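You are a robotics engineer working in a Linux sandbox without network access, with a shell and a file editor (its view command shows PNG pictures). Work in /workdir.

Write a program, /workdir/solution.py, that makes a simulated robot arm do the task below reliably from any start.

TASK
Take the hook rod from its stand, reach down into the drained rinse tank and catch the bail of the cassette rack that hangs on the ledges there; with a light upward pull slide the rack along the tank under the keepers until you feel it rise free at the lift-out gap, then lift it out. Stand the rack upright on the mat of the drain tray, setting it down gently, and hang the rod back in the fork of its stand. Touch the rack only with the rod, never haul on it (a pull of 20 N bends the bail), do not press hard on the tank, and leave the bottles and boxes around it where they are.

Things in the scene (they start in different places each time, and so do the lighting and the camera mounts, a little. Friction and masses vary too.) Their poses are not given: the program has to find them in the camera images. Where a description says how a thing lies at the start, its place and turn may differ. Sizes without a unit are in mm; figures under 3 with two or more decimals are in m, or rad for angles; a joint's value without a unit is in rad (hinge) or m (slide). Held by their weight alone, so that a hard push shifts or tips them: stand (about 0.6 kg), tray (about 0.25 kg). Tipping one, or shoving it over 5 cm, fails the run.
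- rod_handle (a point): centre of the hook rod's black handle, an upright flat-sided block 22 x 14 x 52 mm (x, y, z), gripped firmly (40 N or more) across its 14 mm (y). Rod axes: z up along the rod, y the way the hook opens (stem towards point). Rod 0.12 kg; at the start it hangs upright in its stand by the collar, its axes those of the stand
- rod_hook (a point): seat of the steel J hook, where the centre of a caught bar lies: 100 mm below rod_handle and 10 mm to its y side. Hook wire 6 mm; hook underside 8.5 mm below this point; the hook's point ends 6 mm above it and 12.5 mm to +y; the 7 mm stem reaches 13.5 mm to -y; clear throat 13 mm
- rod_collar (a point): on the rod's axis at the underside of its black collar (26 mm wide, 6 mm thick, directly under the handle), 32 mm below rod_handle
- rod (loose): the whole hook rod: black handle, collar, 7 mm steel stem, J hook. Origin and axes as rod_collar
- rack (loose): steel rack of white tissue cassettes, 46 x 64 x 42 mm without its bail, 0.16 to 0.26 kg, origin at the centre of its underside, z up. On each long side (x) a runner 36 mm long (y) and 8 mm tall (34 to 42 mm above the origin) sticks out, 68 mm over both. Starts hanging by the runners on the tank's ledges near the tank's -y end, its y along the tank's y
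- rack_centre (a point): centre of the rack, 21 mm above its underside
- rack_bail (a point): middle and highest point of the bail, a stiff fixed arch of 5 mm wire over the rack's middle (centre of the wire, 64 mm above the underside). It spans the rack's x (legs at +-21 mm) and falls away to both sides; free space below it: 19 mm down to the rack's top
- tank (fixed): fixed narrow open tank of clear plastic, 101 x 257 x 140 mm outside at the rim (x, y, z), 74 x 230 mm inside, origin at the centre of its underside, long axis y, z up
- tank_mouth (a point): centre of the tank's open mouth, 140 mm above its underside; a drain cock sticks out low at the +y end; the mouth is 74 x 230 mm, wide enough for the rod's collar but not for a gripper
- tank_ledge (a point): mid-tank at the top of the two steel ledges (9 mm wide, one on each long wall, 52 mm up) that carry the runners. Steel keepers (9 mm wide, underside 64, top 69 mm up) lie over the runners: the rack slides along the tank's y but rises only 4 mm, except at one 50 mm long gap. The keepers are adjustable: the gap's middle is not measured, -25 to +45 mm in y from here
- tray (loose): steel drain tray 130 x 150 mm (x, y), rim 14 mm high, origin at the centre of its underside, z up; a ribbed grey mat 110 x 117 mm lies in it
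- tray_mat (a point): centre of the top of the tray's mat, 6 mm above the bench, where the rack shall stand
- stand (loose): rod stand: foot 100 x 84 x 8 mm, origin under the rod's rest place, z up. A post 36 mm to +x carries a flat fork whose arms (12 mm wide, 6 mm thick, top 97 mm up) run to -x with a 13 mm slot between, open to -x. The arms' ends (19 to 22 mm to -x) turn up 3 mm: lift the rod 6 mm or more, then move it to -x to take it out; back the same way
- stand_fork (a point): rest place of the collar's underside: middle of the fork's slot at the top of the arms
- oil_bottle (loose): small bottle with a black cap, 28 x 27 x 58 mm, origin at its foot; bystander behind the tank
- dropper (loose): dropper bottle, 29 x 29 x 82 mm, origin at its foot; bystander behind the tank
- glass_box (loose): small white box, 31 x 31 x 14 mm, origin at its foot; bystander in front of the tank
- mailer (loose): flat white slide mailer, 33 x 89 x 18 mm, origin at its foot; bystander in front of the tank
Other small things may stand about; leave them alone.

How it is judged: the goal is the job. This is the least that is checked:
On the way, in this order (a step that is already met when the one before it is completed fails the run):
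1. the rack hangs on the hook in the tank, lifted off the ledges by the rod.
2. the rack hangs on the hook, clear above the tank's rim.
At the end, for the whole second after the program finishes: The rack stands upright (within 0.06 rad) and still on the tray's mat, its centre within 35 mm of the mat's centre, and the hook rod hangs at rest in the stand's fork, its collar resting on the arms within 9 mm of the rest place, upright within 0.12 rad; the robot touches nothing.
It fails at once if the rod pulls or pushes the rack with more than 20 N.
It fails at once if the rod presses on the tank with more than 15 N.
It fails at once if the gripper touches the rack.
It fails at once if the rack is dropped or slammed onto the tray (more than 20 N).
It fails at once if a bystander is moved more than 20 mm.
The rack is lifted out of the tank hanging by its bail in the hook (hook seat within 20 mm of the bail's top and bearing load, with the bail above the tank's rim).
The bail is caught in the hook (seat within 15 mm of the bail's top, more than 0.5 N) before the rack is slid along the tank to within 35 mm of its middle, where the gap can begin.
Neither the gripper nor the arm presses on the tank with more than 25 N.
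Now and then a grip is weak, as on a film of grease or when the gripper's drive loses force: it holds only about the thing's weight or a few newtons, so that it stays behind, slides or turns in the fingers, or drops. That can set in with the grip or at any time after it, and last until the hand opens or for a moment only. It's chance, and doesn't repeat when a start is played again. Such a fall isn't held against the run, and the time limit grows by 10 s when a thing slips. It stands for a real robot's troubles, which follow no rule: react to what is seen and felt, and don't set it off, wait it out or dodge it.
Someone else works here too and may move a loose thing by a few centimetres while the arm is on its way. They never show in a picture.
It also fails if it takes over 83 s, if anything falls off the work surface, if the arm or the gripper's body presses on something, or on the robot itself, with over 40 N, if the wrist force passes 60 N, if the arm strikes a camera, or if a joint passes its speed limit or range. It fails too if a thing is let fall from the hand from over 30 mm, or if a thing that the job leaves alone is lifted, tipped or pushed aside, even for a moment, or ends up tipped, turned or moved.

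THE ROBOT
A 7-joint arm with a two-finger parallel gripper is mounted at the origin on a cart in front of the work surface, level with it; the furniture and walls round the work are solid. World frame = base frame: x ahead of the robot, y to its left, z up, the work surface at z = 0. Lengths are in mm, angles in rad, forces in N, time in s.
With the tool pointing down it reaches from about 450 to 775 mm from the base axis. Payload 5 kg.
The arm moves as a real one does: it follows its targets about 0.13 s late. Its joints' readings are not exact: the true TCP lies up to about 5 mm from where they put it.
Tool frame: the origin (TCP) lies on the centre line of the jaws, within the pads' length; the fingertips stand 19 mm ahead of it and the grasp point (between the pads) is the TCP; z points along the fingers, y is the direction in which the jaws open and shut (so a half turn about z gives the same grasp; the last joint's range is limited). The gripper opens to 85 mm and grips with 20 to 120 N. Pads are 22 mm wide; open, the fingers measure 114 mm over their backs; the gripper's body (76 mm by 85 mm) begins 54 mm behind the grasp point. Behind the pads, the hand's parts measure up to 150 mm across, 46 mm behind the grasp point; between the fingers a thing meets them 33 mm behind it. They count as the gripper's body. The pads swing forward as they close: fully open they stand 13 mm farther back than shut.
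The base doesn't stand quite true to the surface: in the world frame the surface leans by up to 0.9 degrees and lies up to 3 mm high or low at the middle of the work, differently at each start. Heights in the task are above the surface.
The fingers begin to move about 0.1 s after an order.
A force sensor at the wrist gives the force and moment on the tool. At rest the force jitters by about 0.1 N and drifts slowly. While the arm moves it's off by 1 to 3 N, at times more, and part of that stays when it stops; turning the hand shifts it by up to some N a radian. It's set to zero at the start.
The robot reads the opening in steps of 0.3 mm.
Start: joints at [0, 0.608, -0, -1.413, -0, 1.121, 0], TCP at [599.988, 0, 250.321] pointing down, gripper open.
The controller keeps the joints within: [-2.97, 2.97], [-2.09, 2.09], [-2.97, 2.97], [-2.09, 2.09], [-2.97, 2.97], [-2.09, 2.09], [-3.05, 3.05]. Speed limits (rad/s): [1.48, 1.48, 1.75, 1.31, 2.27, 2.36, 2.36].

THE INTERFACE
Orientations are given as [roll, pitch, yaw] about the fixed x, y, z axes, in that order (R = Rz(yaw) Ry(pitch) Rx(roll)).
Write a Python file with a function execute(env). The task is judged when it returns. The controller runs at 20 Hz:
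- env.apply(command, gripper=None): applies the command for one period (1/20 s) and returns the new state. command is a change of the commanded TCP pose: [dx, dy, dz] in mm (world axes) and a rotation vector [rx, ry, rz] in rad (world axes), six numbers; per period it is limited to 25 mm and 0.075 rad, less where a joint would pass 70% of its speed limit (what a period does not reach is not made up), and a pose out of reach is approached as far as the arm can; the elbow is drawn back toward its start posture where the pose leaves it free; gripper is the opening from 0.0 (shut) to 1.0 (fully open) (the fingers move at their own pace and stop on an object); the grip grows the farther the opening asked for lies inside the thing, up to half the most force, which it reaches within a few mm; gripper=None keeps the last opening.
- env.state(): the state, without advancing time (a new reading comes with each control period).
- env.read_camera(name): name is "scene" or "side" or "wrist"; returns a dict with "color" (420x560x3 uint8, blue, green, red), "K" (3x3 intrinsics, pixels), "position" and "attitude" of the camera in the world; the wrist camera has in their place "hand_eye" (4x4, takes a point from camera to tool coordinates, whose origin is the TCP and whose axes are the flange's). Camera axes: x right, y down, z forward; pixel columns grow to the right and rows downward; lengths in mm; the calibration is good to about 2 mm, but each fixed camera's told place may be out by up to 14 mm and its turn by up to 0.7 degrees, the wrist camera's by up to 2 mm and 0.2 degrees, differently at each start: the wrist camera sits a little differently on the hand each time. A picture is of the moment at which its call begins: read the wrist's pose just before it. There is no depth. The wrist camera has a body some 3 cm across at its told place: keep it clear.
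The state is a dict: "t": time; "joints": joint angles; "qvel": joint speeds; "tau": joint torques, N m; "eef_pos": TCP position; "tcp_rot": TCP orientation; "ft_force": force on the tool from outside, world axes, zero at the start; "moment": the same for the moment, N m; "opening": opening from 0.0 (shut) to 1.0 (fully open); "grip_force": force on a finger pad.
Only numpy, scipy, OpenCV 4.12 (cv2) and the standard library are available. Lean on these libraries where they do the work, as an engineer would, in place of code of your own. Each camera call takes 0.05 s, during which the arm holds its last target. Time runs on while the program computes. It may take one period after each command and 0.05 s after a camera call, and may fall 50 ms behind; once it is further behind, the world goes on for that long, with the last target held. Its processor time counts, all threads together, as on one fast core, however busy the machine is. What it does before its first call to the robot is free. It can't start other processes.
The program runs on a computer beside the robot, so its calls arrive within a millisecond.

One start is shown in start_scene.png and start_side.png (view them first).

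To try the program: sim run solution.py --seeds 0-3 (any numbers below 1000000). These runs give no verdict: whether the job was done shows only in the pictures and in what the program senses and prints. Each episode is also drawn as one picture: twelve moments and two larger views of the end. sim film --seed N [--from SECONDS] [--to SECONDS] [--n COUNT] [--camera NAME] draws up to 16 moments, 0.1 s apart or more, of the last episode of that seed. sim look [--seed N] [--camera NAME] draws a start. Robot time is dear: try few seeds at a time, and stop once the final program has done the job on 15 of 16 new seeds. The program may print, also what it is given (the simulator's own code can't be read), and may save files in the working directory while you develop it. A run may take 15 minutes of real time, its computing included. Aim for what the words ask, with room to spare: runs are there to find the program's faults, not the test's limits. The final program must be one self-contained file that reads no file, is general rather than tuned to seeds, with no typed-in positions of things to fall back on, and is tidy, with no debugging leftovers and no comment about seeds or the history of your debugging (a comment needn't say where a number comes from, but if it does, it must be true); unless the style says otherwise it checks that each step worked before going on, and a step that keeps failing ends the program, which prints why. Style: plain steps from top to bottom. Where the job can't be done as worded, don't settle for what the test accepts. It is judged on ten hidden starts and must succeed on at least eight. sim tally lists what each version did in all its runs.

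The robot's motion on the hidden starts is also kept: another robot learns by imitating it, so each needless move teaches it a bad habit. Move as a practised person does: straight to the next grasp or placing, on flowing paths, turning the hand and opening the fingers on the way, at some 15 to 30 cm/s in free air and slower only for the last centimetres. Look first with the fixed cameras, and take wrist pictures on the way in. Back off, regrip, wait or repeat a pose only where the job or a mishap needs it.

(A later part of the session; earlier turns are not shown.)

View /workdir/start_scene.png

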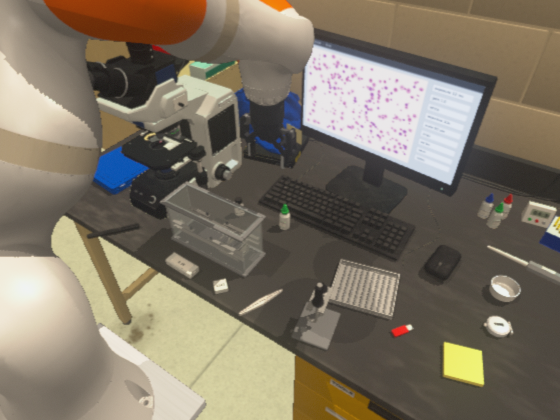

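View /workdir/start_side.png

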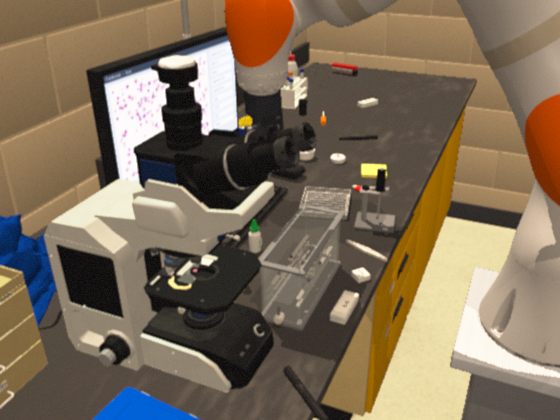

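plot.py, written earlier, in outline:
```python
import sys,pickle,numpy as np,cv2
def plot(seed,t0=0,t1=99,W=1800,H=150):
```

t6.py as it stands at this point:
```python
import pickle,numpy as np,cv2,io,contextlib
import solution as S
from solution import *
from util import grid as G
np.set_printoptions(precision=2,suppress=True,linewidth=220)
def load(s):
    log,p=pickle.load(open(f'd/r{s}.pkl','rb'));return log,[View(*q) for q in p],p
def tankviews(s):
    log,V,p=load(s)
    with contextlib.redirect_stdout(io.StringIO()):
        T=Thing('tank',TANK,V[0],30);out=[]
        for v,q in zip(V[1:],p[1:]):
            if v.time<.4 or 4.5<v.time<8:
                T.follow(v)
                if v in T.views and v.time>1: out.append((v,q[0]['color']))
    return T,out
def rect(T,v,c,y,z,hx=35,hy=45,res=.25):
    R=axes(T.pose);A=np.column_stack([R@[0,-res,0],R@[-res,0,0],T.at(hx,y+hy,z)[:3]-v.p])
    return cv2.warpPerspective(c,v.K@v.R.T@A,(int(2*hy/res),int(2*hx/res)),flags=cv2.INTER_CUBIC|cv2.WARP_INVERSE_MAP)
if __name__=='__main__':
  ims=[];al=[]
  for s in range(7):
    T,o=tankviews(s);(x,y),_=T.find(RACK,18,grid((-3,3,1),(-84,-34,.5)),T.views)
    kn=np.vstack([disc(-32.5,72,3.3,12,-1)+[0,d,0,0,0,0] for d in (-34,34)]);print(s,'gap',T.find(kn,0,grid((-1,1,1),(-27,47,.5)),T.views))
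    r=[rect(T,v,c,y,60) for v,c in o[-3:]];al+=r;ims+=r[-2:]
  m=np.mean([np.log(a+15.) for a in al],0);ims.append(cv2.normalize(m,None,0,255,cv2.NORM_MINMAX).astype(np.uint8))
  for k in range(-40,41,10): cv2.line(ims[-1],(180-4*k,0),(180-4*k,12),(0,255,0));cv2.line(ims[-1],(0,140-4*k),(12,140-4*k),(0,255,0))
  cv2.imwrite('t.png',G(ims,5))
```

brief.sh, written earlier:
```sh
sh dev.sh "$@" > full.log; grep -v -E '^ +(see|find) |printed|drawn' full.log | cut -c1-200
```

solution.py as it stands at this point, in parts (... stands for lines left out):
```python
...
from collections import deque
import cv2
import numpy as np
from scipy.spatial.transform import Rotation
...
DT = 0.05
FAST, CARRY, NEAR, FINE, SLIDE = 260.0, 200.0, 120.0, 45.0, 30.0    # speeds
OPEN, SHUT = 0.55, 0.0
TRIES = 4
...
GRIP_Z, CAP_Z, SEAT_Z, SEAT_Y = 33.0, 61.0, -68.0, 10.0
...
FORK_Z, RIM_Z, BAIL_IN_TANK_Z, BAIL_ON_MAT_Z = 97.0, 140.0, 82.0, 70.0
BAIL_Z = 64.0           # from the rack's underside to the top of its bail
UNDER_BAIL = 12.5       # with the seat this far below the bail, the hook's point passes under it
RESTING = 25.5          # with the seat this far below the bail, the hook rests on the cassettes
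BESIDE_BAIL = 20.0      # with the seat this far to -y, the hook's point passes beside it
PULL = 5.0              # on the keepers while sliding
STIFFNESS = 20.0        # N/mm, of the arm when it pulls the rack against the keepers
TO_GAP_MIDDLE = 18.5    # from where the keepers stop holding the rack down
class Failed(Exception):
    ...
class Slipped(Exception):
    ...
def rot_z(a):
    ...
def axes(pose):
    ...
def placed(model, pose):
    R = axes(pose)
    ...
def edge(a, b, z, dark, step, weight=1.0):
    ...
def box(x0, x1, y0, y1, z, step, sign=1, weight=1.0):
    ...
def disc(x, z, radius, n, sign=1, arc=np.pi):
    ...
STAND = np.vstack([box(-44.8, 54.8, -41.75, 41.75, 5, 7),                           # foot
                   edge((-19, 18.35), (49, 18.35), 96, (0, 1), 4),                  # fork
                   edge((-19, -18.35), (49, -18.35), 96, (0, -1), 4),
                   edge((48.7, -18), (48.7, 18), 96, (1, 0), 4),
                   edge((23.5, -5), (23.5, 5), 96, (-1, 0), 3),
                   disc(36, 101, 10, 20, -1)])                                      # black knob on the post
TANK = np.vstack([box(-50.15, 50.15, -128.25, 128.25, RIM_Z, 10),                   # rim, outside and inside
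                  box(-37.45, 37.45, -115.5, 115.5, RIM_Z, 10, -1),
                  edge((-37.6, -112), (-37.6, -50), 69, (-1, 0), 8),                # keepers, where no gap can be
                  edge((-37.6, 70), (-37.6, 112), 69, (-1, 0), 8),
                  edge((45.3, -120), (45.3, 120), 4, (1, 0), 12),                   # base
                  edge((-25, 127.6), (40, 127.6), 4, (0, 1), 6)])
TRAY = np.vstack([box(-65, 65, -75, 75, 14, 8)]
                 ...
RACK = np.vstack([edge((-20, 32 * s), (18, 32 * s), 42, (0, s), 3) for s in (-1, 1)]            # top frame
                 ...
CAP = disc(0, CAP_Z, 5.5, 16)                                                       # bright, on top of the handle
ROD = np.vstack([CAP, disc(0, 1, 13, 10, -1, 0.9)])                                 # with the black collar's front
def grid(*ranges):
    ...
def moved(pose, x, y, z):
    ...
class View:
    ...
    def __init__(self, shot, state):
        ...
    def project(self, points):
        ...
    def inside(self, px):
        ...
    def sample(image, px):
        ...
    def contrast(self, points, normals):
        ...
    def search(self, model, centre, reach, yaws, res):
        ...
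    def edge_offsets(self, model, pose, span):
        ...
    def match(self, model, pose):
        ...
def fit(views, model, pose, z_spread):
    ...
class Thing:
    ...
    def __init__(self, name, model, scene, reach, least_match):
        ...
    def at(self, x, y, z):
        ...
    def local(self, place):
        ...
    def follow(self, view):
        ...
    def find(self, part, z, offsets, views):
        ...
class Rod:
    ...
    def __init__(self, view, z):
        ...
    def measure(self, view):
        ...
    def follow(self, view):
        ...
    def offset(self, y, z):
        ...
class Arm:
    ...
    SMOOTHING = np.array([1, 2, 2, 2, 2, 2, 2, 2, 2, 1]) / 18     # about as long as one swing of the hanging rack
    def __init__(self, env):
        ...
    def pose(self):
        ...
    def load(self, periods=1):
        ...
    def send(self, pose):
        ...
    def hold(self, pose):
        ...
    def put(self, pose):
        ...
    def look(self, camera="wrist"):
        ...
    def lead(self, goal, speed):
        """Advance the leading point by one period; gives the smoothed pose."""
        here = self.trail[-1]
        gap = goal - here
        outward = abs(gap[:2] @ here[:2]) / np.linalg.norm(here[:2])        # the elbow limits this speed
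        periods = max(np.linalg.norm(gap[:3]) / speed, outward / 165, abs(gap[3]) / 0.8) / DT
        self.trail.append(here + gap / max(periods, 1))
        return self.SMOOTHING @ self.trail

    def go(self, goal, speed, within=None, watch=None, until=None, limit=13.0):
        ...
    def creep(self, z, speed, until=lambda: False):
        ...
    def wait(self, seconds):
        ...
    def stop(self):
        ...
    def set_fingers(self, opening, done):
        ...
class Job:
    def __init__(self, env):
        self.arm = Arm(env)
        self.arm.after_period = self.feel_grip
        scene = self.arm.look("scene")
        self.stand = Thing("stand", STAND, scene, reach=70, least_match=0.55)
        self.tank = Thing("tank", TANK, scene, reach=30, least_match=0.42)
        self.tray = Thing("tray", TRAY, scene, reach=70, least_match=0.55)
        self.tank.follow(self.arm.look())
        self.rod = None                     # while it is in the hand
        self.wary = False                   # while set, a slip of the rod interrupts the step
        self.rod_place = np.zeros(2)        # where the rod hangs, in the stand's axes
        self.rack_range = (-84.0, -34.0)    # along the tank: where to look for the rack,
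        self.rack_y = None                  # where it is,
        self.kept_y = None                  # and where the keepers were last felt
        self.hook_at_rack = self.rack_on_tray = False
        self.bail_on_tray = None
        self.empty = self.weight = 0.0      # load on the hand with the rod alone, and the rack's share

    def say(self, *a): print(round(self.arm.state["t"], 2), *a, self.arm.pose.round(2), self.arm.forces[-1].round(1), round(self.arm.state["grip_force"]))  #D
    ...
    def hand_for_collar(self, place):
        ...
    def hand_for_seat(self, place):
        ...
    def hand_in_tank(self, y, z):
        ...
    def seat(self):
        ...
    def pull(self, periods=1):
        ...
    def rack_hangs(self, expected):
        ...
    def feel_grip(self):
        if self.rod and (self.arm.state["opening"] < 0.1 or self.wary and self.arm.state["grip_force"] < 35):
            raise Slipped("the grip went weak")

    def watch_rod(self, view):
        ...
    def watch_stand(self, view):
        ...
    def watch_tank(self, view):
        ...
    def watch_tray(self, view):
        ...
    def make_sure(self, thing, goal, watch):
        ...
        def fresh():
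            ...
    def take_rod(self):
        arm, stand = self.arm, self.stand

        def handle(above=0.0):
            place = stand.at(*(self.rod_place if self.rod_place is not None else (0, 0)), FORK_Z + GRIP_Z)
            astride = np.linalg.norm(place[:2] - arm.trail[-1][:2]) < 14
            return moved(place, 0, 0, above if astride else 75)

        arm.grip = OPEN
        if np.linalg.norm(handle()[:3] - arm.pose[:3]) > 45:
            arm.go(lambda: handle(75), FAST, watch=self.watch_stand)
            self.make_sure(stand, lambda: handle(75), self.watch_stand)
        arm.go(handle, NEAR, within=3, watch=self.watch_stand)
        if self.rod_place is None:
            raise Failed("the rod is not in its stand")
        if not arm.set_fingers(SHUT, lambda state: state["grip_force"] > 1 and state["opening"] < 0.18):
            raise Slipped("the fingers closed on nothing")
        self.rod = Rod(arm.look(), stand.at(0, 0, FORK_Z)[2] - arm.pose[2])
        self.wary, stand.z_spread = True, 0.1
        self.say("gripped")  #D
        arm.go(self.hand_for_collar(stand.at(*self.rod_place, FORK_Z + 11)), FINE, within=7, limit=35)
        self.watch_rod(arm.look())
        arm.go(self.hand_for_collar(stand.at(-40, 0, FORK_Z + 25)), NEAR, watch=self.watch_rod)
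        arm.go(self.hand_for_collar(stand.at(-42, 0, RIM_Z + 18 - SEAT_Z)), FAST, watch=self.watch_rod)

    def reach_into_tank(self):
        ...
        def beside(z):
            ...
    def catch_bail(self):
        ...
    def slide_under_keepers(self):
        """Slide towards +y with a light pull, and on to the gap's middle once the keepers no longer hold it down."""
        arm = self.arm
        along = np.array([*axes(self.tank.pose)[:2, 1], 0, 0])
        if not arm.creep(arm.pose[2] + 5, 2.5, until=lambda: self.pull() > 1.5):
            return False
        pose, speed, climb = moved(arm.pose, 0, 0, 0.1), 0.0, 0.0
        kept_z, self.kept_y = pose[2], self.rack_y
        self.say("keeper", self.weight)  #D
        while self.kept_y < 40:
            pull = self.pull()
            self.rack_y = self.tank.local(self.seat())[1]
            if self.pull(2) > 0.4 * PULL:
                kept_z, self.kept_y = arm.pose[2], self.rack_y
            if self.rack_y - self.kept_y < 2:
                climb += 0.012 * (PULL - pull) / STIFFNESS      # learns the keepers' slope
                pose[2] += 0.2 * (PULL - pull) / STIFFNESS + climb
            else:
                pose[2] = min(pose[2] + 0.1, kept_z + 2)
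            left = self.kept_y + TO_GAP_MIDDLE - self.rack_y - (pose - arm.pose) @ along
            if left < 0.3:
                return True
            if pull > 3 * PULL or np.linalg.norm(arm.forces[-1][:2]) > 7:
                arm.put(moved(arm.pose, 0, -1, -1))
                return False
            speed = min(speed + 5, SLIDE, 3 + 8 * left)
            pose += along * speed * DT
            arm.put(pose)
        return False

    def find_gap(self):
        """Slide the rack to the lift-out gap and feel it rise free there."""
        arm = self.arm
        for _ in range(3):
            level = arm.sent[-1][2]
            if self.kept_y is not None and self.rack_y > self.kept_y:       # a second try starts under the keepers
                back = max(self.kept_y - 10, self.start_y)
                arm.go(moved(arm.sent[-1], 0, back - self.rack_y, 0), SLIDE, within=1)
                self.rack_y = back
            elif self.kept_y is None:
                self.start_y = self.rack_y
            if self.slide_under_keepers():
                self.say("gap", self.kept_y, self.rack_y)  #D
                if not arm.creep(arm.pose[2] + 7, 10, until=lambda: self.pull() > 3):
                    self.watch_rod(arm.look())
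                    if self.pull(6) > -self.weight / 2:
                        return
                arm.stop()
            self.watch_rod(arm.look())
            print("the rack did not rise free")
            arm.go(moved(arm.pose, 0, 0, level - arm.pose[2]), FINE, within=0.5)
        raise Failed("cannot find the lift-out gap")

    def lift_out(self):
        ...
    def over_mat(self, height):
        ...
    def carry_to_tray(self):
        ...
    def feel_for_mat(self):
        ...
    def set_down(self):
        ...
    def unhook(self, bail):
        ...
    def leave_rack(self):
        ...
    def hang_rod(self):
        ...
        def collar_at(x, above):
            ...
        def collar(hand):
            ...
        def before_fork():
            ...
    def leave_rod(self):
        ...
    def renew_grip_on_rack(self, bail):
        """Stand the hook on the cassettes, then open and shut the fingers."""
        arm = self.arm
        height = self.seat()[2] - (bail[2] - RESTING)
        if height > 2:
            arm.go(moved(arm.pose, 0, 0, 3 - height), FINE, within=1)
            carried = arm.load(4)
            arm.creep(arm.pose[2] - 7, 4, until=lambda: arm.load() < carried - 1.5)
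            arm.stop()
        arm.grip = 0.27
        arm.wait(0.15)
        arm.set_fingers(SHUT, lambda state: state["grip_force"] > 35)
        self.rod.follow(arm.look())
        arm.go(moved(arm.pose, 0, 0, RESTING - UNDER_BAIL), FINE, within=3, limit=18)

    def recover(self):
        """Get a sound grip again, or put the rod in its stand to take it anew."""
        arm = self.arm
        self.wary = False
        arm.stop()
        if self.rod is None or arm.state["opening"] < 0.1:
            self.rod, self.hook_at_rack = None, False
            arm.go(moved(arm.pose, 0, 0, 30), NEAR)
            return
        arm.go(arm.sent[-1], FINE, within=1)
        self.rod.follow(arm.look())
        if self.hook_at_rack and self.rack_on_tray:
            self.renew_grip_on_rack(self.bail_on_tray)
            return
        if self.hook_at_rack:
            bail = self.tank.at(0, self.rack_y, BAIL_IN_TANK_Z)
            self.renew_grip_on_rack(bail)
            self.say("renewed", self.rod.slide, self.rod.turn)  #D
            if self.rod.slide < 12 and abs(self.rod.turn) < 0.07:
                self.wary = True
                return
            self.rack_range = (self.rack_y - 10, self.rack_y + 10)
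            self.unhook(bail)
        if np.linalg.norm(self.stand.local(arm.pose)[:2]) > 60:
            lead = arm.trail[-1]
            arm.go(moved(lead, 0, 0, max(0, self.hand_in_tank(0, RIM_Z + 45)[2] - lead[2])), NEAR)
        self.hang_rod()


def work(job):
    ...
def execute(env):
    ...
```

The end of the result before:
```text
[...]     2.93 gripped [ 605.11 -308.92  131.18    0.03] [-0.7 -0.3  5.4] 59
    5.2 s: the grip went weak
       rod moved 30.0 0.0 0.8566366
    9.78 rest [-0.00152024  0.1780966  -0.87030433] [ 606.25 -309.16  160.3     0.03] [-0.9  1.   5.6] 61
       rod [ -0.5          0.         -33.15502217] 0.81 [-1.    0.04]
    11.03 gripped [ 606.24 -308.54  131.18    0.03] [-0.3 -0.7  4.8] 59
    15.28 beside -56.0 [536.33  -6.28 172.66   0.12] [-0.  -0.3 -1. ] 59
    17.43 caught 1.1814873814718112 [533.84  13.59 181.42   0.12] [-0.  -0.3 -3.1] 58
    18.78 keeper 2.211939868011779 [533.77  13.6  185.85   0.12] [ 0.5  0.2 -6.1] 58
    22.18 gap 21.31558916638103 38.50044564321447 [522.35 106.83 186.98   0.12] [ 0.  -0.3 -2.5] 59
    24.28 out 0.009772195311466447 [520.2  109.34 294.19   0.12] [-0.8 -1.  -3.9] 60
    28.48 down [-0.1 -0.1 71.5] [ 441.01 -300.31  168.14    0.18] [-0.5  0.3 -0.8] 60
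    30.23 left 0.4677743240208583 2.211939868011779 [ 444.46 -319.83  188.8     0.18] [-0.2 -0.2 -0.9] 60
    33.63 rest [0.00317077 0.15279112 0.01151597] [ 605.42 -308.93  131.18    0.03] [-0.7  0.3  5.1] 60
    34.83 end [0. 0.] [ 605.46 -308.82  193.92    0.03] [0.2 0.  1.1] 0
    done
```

```bash
cd /workdir; python3 - <<'E'
s=open('solution.py').read()
def rep(a,b):
    global s
    assert s.count(a)==1,(s.count(a),a);s=s.replace(a,b)
rep('''        if self.rod and (self.arm.state["opening"] < 0.1 or self.wary and self.arm.state["grip_force"] < 35):
            raise Slipped("the grip went weak")
''','''        if self.rod and self.arm.state["opening"] < 0.1:
            self.rod = None
            raise Slipped("the rod slid out of the fingers")
        if self.rod and self.wary and self.arm.state["grip_force"] < 35:
            raise Slipped("the grip went weak")
''')
rep('''        if self.rod is None or arm.state["opening"] < 0.1:
            self.rod, self.hook_at_rack = None, False
            arm.go(moved(arm.pose, 0, 0, 30), NEAR)
            return
''','''        at_stand = np.linalg.norm(self.stand.local(arm.pose)[:2]) < 60
        if not self.rod:
            if not at_stand:
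                raise Failed("the rod has fallen, and this program cannot pick it up")
            arm.set_fingers(OPEN, lambda state: state["opening"] > 0.4)
            return
''')
rep("        if np.linalg.norm(self.stand.local(arm.pose)[:2]) > 60:\n","        if not at_stand:\n")
rep('''        if np.linalg.norm(handle()[:3] - arm.pose[:3]) > 45:
            arm.go(lambda: handle(75), FAST, watch=self.watch_stand)
            self.make_sure(stand, lambda: handle(75), self.watch_stand)
''','''        if np.linalg.norm(handle()[:2] - arm.pose[:2]) > 14:
            arm.go(lambda: handle(75), FAST, watch=self.watch_stand)
            self.make_sure(stand, lambda: handle(75), self.watch_stand)
''')
rep('''        arm.grip = 0.27
        arm.wait(0.15)
''','''        self.renewals += 1
        arm.grip = 0.3 if self.renewals == 1 else OPEN      # briefly, as the rod stands free meanwhile
        arm.wait(0.15 if self.renewals == 1 else 0.25)
''')
rep("if self.rod.slide < 12 and abs(self.rod.turn) < 0.07:","if self.renewals == 1 and self.rod.slide < 12 and abs(self.rod.turn) < 0.07:")
rep("        self.bail_on_tray = None\n","        self.bail_on_tray = None\n        self.renewals = 0                   # of the grip, with the hook standing on the rack\n")
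rep("TRIES = 4","TRIES = 5")
rep('''            if self.kept_y is not None and self.rack_y > self.kept_y:       # a second try starts under the keepers
                back = max(self.kept_y - 10, self.start_y)
''','''            if self.kept_y is not None:     # a further try starts well under the keepers
                back = max(self.kept_y - 10, -72)
''')
rep('''            elif self.kept_y is None:
                self.start_y = self.rack_y
''','')
rep('''        if not arm.creep(arm.pose[2] + 5, 2.5''','''        self.kept_y = self.rack_y
        if not arm.creep(arm.pose[2] + 5, 2.5''')
rep("        kept_z, self.kept_y = pose[2], self.rack_y\n","        kept_z = pose[2]\n")
rep("outward / 165","outward / 155")
open('solution.py','w').write(s)
E
sh brief.sh 12 13 14 15; python3 - <<'E'
from plot import *
cv2.imwrite('t.png',np.vstack([plot(s)[:450] for s in (12,13,14,15)]))
E
```

View /workdir/t.png

```text
seed 12: ran (25.54 s, 0.14 s of it while the program computed)
  peaks (forces smoothed over 0.04 s; joint_speed as a share of its limit): {'wrist_N': 7.41, 'joint_speed': 0.47}
       rod [ -0.5          0.75       -33.08826771] 0.86 [0. 0.]
    2.89 gripped [ 424.99 -224.65  133.8    -0.18] [-0.4  0.5  7.2] 59
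    6.79 beside -54.0 [520.26 -56.8  177.88  -0.  ] [-0.4  0.5 -1.1] 58
    8.99 caught 1.406387190713076 [520.18 -36.81 187.    -0.  ] [-0.6  0.3 -3. ] 58
    10.14 keeper 1.6177957264555212 [520.16 -36.81 190.92  -0.  ] [-0.3 -0.1 -4.2] 58
    11.84 gap -28.260892843602946 -11.196910540316663 [520.14   5.89 192.5   -0.  ] [-0.8 -0.1 -3. ] 59
    13.94 out 0.34998599997551194 [517.82   7.57 300.1   -0.  ] [-0.4  0.2 -3.8] 59
    17.39 down [-0.1  0.1 69.8] [ 603.74 -229.79  174.56   -0.03] [-0.6  0.2 -1. ] 59
    19.14 left 0.3211925759147103 1.6177957264555212 [ 603.18 -249.78  195.18   -0.03] [-0.7  0.9 -1.4] 59
    22.99 rest [-0.02765998  0.00618897  0.08106573] [ 426.01 -225.86  133.86   -0.18] [-1.5  0.5  7.8] 60
    24.19 end [1.5 0. ] [ 426.03 -225.88  196.56   -0.18] [-0.7  0.3  0.8] 0
    done
seed 13: ran (42.43 s, 0.13 s of it while the program computed)
  peaks (forces smoothed over 0.04 s; joint_speed as a share of its limit): {'wrist_N': 9.68, 'joint_speed': 0.6}; upsets: ['tray was moved 32 mm at 1.5 s']
       rod [  0.25        -0.5        -33.04479057] 0.76 [-2.    0.06]
    3.03 gripped [ 435.65 -290.36  134.14    0.  ] [ 0.4 -0.3  5.1] 59
    7.23 beside -52.0 [612.34 -62.08 178.6    0.03] [ 0.4  0.7 -1.5] 38
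    9.28 caught 0.5165882939924131 [611.69 -42.1  186.65   0.03] [ 0.3 -0.  -2.8] 38
    the rack did not rise free
    14.73 keeper 2.1579380305261924 [611.82 -52.03 193.39   0.03] [ 0.7  0.1 -5.1] 63
    18.38 gap 22.129754174478506 39.26723753904803 [608.39  49.14 195.46   0.03] [ 0.4  0.7 -3.2] 63
       rod moved 2.0 0.0 0.85855
    19.1 s: the rod moved in the fingers
    22.33 renewed 2.0 0.0 [608.35  50.43 173.94   0.03] [ 0.7  0.3 -0.8] 60
    23.93 caught 1.3959183142058293 [608.65  49.12 189.57   0.03] [-0.3  0.  -2.8] 60
    26.68 keeper 2.545728653203307 [609.48  22.01 194.03   0.03] [ 0.4  0.4 -5.8] 59
    27.78 gap 19.747942459581065 36.863702523106234 [608.57  46.74 195.46   0.03] [ 0.5  0.4 -3.1] 59
    29.88 out -0.3551516806702999 [607.69  47.97 302.74   0.03] [ 0.9  1.1 -3.4] 59
    34.03 down [-0.1 -0.1 71.7] [ 618.52 -381.25  174.01   -0.05] [ 0.3  0.3 -0.7] 60
    35.78 left 0.6688427513086259 2.545728653203307 [ 617.36 -401.19  194.53   -0.05] [ 0.7  0.  -1. ] 60
       lost 36.3333 [ 1.3 -0.7 -0.1 -0. ]
       lost 36.3833 [ 0.9 -0.5 -0.1 -0. ]
       lost 36.6333 [ 1.2 -0.7  0.1 -0. ]
    39.88 rest [ 0.26089665 -0.03266478  0.02950782] [ 434.01 -290.18  136.16    0.  ] [-1.8  1.2 10.4] 61
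    41.08 end [ 0.  -0.5] [ 434.27 -290.22  198.72    0.  ] [0.9 0.4 0.4] 0
    done
seed 14: ran (29.94 s, 0.19 s of it while the program computed)
  peaks (forces smoothed over 0.04 s; joint_speed as a share of its limit): {'wrist_N': 9.68, 'joint_speed': 0.41}
       rod [ -1.           0.25       -33.08961906] 0.77 [0. 0.]
    2.89 gripped [ 590.99 -290.88  134.14   -0.12] [-0.2 -0.1  3.9] 59
    4.3 s: the grip went weak
       lost 4.3917 [ 0.3 -0.2 -1.  -0. ]
       lost 4.4417 [ 0.6 -0.4  1.2 -0. ]
       lost 4.4917 [-0.5  0.5  1.2  0. ]
    6.89 rest [-0.38062707  0.15249755 -0.13759388] [ 591.96 -291.13  133.99   -0.12] [-0.3  0.5  1.5] 21
       rod [  0.           0.         -32.52766407] 0.78 [0. 0.]
    7.59 gripped [ 591.04 -290.75  133.57   -0.12] [-0.7 -0.3  3.8] 59
    11.09 beside -56.5 [ 570.44 -116.08  177.32    0.28] [ 0.4 -0.2 -1.6] 58
    13.14 caught -0.07489046617027384 [564.88 -96.86 185.21   0.28] [-0.1  0.7 -3.1] 58
    14.44 keeper 1.6073402166336017 [564.87 -96.85 189.18   0.28] [ 0.4  0.5 -5.2] 58
    16.94 gap -5.982275061522609 11.270155836087882 [546.13 -32.32 190.32   0.28] [ 0.5  0.1 -2.8] 59
    18.99 out 0.536083905916408 [543.58 -30.47 298.59   0.28] [-0.2 -0.1 -3.6] 59
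    22.44 down [-0.7  0.1 70.4] [ 433.5  -271.54  169.89    0.  ] [-0.2  0.4 -1.4] 60
    24.14 left 1.0406681046930792 1.6073402166336017 [ 433.21 -291.35  189.97    0.  ] [-0.3  0.5 -2.8] 60
    27.34 rest [-0.33716889  0.11282643 -0.01600268] [ 591.06 -290.79  133.55   -0.12] [-0.5  0.7  7. ] 61
    28.54 end [1.  0.5] [ 590.7  -290.63  195.68   -0.12] [ 0.   0.4 -0.1] 0
    done
seed 15: ran (24.8 s, 0.1 s of it while the program computed)
  peaks (forces smoothed over 0.04 s; joint_speed as a share of its limit): {'wrist_N': 6.36, 'joint_speed': 0.5}
       rod [ -2.25         2.5        -33.03427862] 0.84 [ 0.5  -0.02]
    3.0 gripped [ 599.45 -327.63  126.75    0.26] [-1.   0.6  3.9] 59
    6.9 beside -52.0 [572.31 -77.95 174.9    0.16] [-0.4 -0.  -0.3] 59
    8.75 caught -0.6945153964370832 [568.98 -58.29 182.11   0.16] [-0.4  0.1 -2.9] 58
    10.1 keeper 1.9710341099020119 [568.9  -58.29 186.47   0.16] [-0.7  0.1 -4.6] 58
    11.4 gap -38.74690695143201 -21.643445527642267 [563.77 -27.94 187.95   0.16] [-0.1 -0.3 -3.2] 59
    13.55 out 0.6359818711181786 [562.11 -28.16 297.63   0.16] [-0.9 -0.5 -4.6] 59
    17.1 down [-0.6 -0.  69.6] [ 440.17 -274.91  164.94    0.24] [-0.3  0.2 -0.8] 59
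    18.85 left 0.8098837810843088 1.9710341099020119 [ 444.83 -294.31  185.54    0.24] [-1.1  0.2 -0.6] 59
    22.25 rest [-0.02553477 -0.01995254 -0.03014238] [ 602.3  -328.69  126.72    0.27] [-1.9  0.6  6.6] 60
    23.45 end [1.5 0. ] [ 602.34 -328.71  189.43    0.27] [-0.3 -0.1  0.7] 0
    done
```

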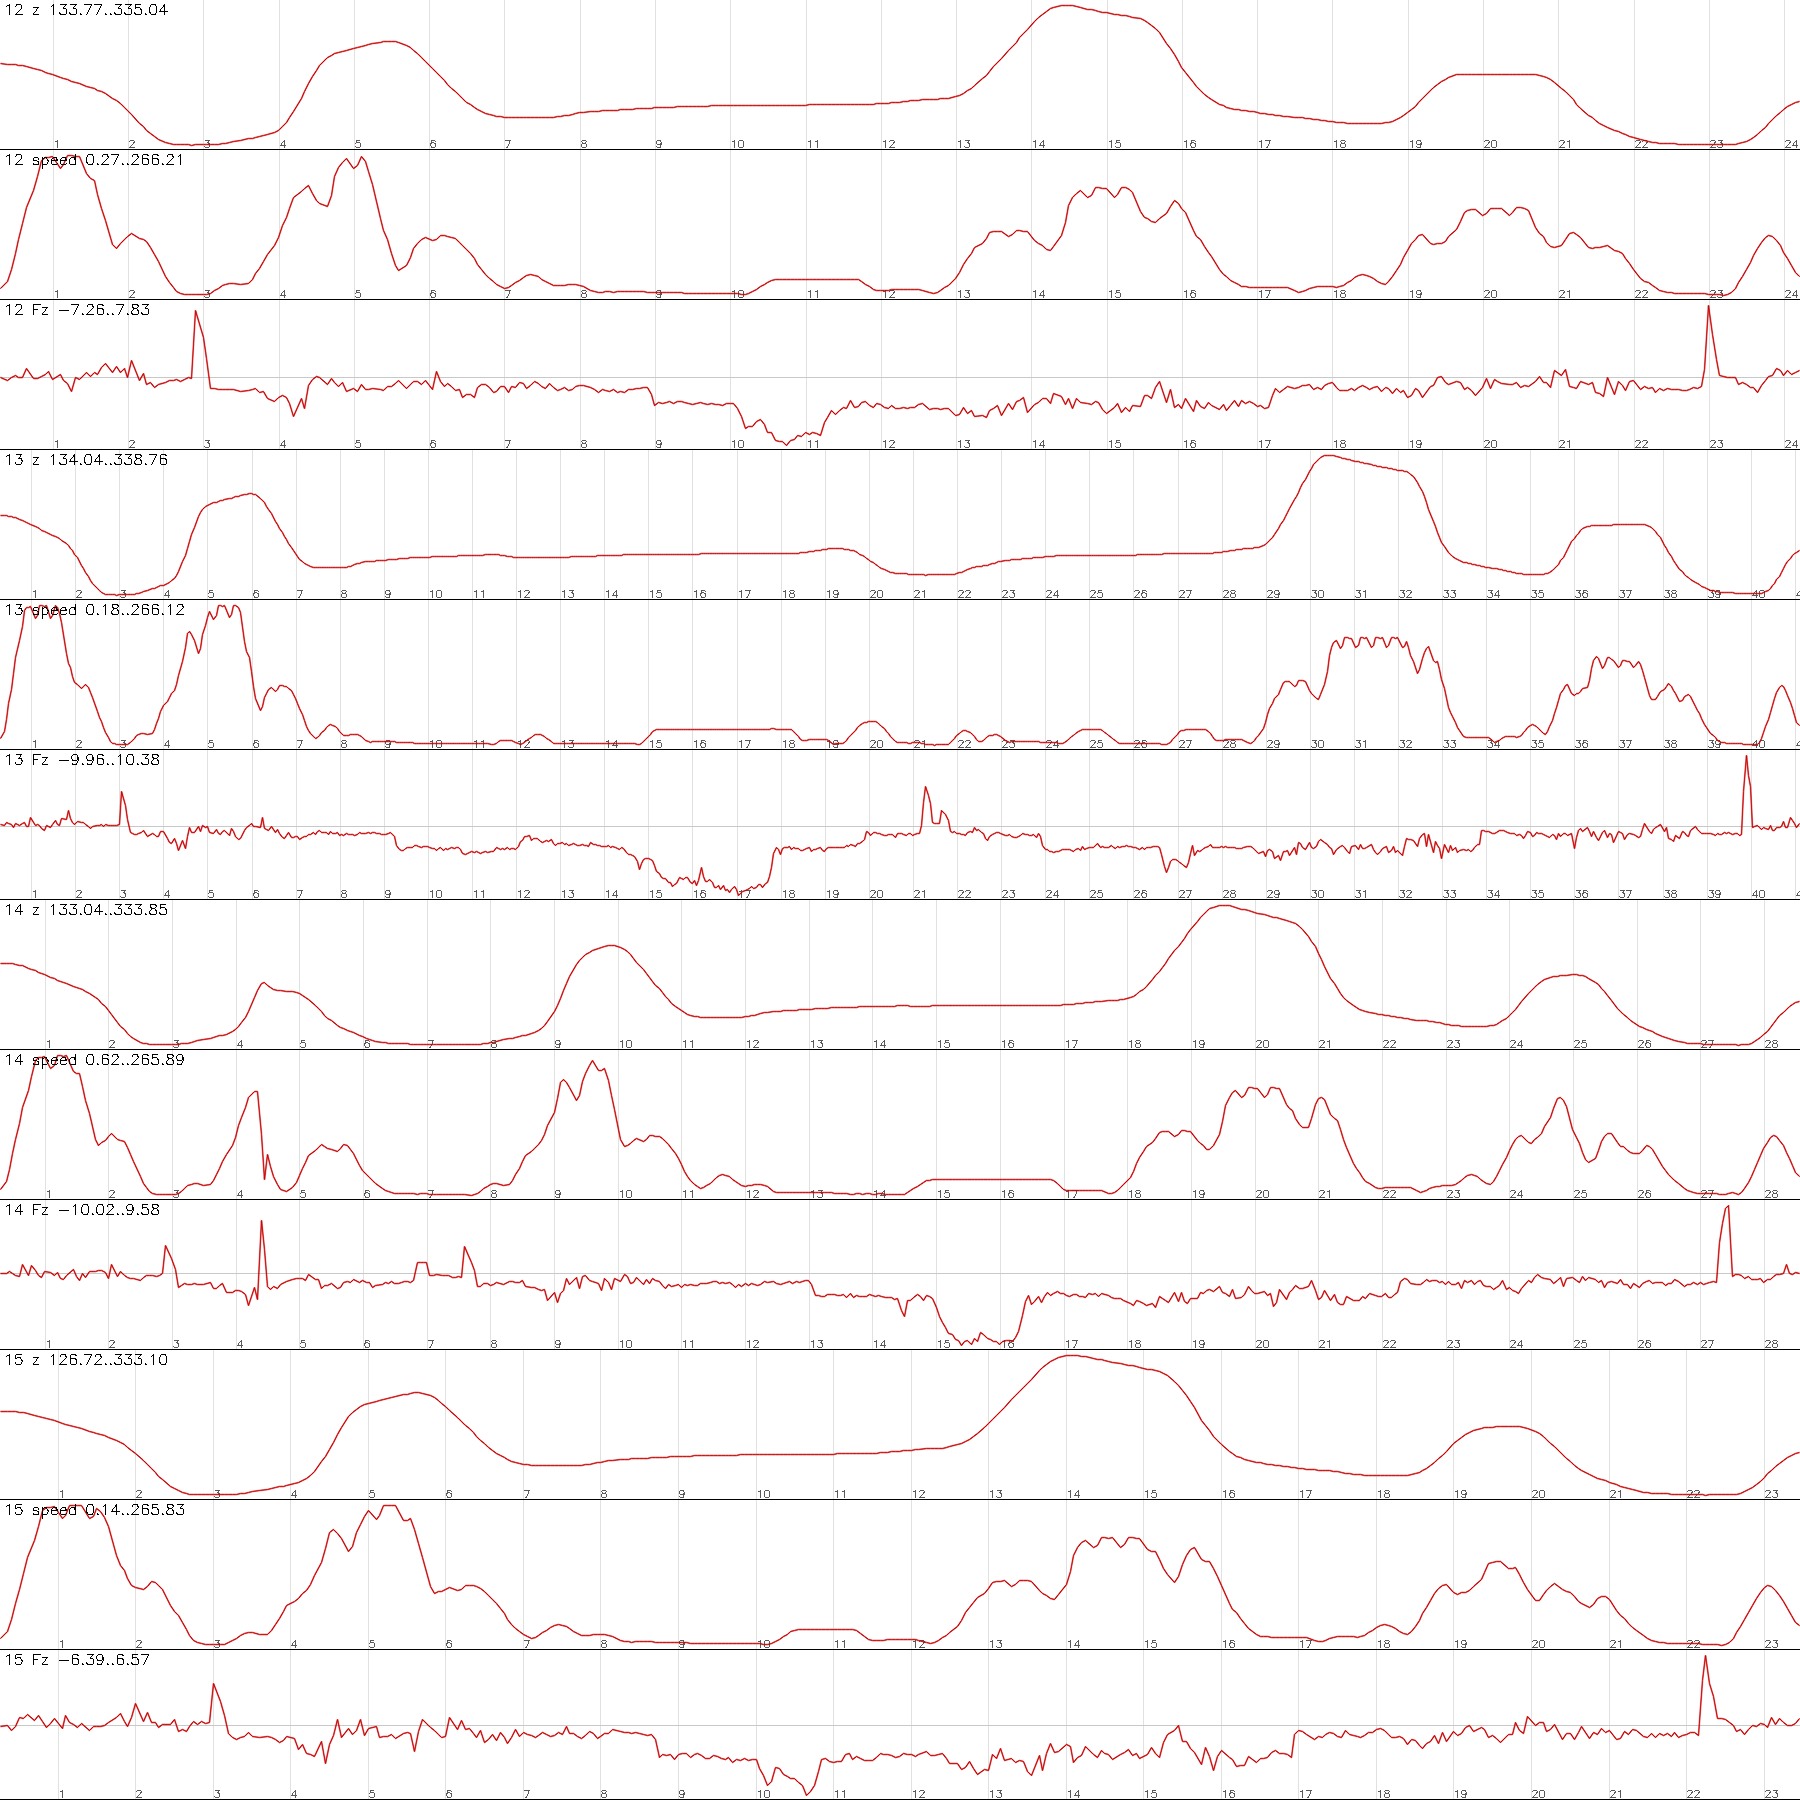

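```bash
cd /workdir; cat > t11.py <<'E'
from t6 import *
for s in (0,2,3,4,5,6,12,13,14,15):
    log,V,p=load(s)
    with contextlib.redirect_stdout(io.StringIO()):
        T=Thing('tank',TANK,V[0],30,.42)
        tl=[l['t'] for l in log if l['ft_force'][2]<-5.5 and l['t']>9 and 180<l['eef_pos'][2]<200]
        for v in V[1:]:
            if v.time<.4 or (4.5<v.time<tl[0]-2 and v.tcp[2]>200 and v.tcp[1]>-160): T.follow(v)
    L=[l for l in log if l['t'] in tl and l['t']<tl[0]+3.2];R=axes(T.pose)
    y=np.array([l['eef_pos']@R[:,1] for l in L]);z=np.array([l['cmd'][2] for l in L]);f=np.array([-l['ft_force'][2] for l in L])
    print(s,'est %.4f'%R[2,1],'felt %.4f'%np.polyfit(y,z-f/20,1)[0],'len',np.ptp(y).round(),f[::3].round(1))
log,V,p=load(13);print([(round(l['t'],1),round(l['grip_force'])) for l in log[55:300:8]])
log,V,p=load(14);print([(round(l['t'],2),round(l['grip_force'])) for l in log[66:130:3]])
E
python3 t11.py
```

```text
0 est 0.0082 felt 0.0134 len 72.0 [5.7 6.1 6.3 6.9 6.4 6.4 6.9 7.2 6.6 8.3 9.1 9.6 9.4 9.1 8.9 9.2 8.7 7.7]
2 est 0.0039 felt 0.0171 len 62.0 [5.6 5.8 5.7 6.1 7.2 7.  7.5 6.8 6.2 7.9 9.  8.9 9.5 8.8 8.7 6.7]
3 est -0.0006 felt 0.0093 len 48.0 [6.2 6.3 6.  8.1 8.4 9.  8.5 9.  9.1 8.7 8.9 9.  7.7]
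4 est 0.0008 felt 0.0113 len 38.0 [6.7 6.6 6.4 6.8 8.3 8.5 7.  8.3 8.  8.7 6.8]
5 est 0.0117 felt 0.0295 len 33.0 [6.8 6.3 6.8 6.5 6.  6.9 6.6 6.7]
6 est 0.0040 felt 0.0097 len 60.0 [5.8 5.7 6.7 8.5 9.1 8.4 8.4 8.9 8.7 7.8 8.8 9.  9.8 9.8 8.1]
12 est -0.0018 felt 0.0203 len 21.0 [5.9 6.9 6.8 6.4 5.9]
13 est 0.0006 felt 0.0100 len 84.0 [ 6.2  6.9  7.6  8.7  7.4  7.4  8.3  7.8  8.   8.2  8.5  9.3  9.2 10.   9.3  8.8  8.5  8.3  6. ]
14 est -0.0047 felt 0.0030 len 50.0 [6.  7.6 9.2 9.5 9.1 8.6 9.6 9.5 9.6 5.9]
15 est 0.0069 felt 0.0437 len 12.0 [5.5 5.5]
[(3.4, 38), (3.9, 38), (4.4, 38), (4.9, 38), (5.3, 38), (5.8, 38), (6.3, 38), (6.7, 38), (7.1, 38), (7.5, 38), (7.9, 38), (8.3, 38), (8.8, 38), (9.2, 38), (9.6, 38), (10.0, 38), (10.4, 38), (10.8, 38), (11.2, 38), (11.6, 38), (12.0, 38), (12.4, 38), (12.8, 38), (13.2, 38), (13.6, 38), (14.0, 38), (14.4, 38), (14.8, 63), (15.2, 63), (15.6, 63), (16.0, 63)]
[(4.14, 59), (4.34, 32), (4.49, 21), (4.64, 21), (4.89, 21), (5.04, 21), (5.24, 21), (5.39, 21), (5.59, 21), (5.74, 21), (5.94, 21), (6.09, 21), (6.29, 21), (6.44, 21), (6.59, 21), (6.74, 21), (6.89, 21), (7.04, 0), (7.24, 0), (7.39, 0), (7.54, 0), (7.74, 59)]
```

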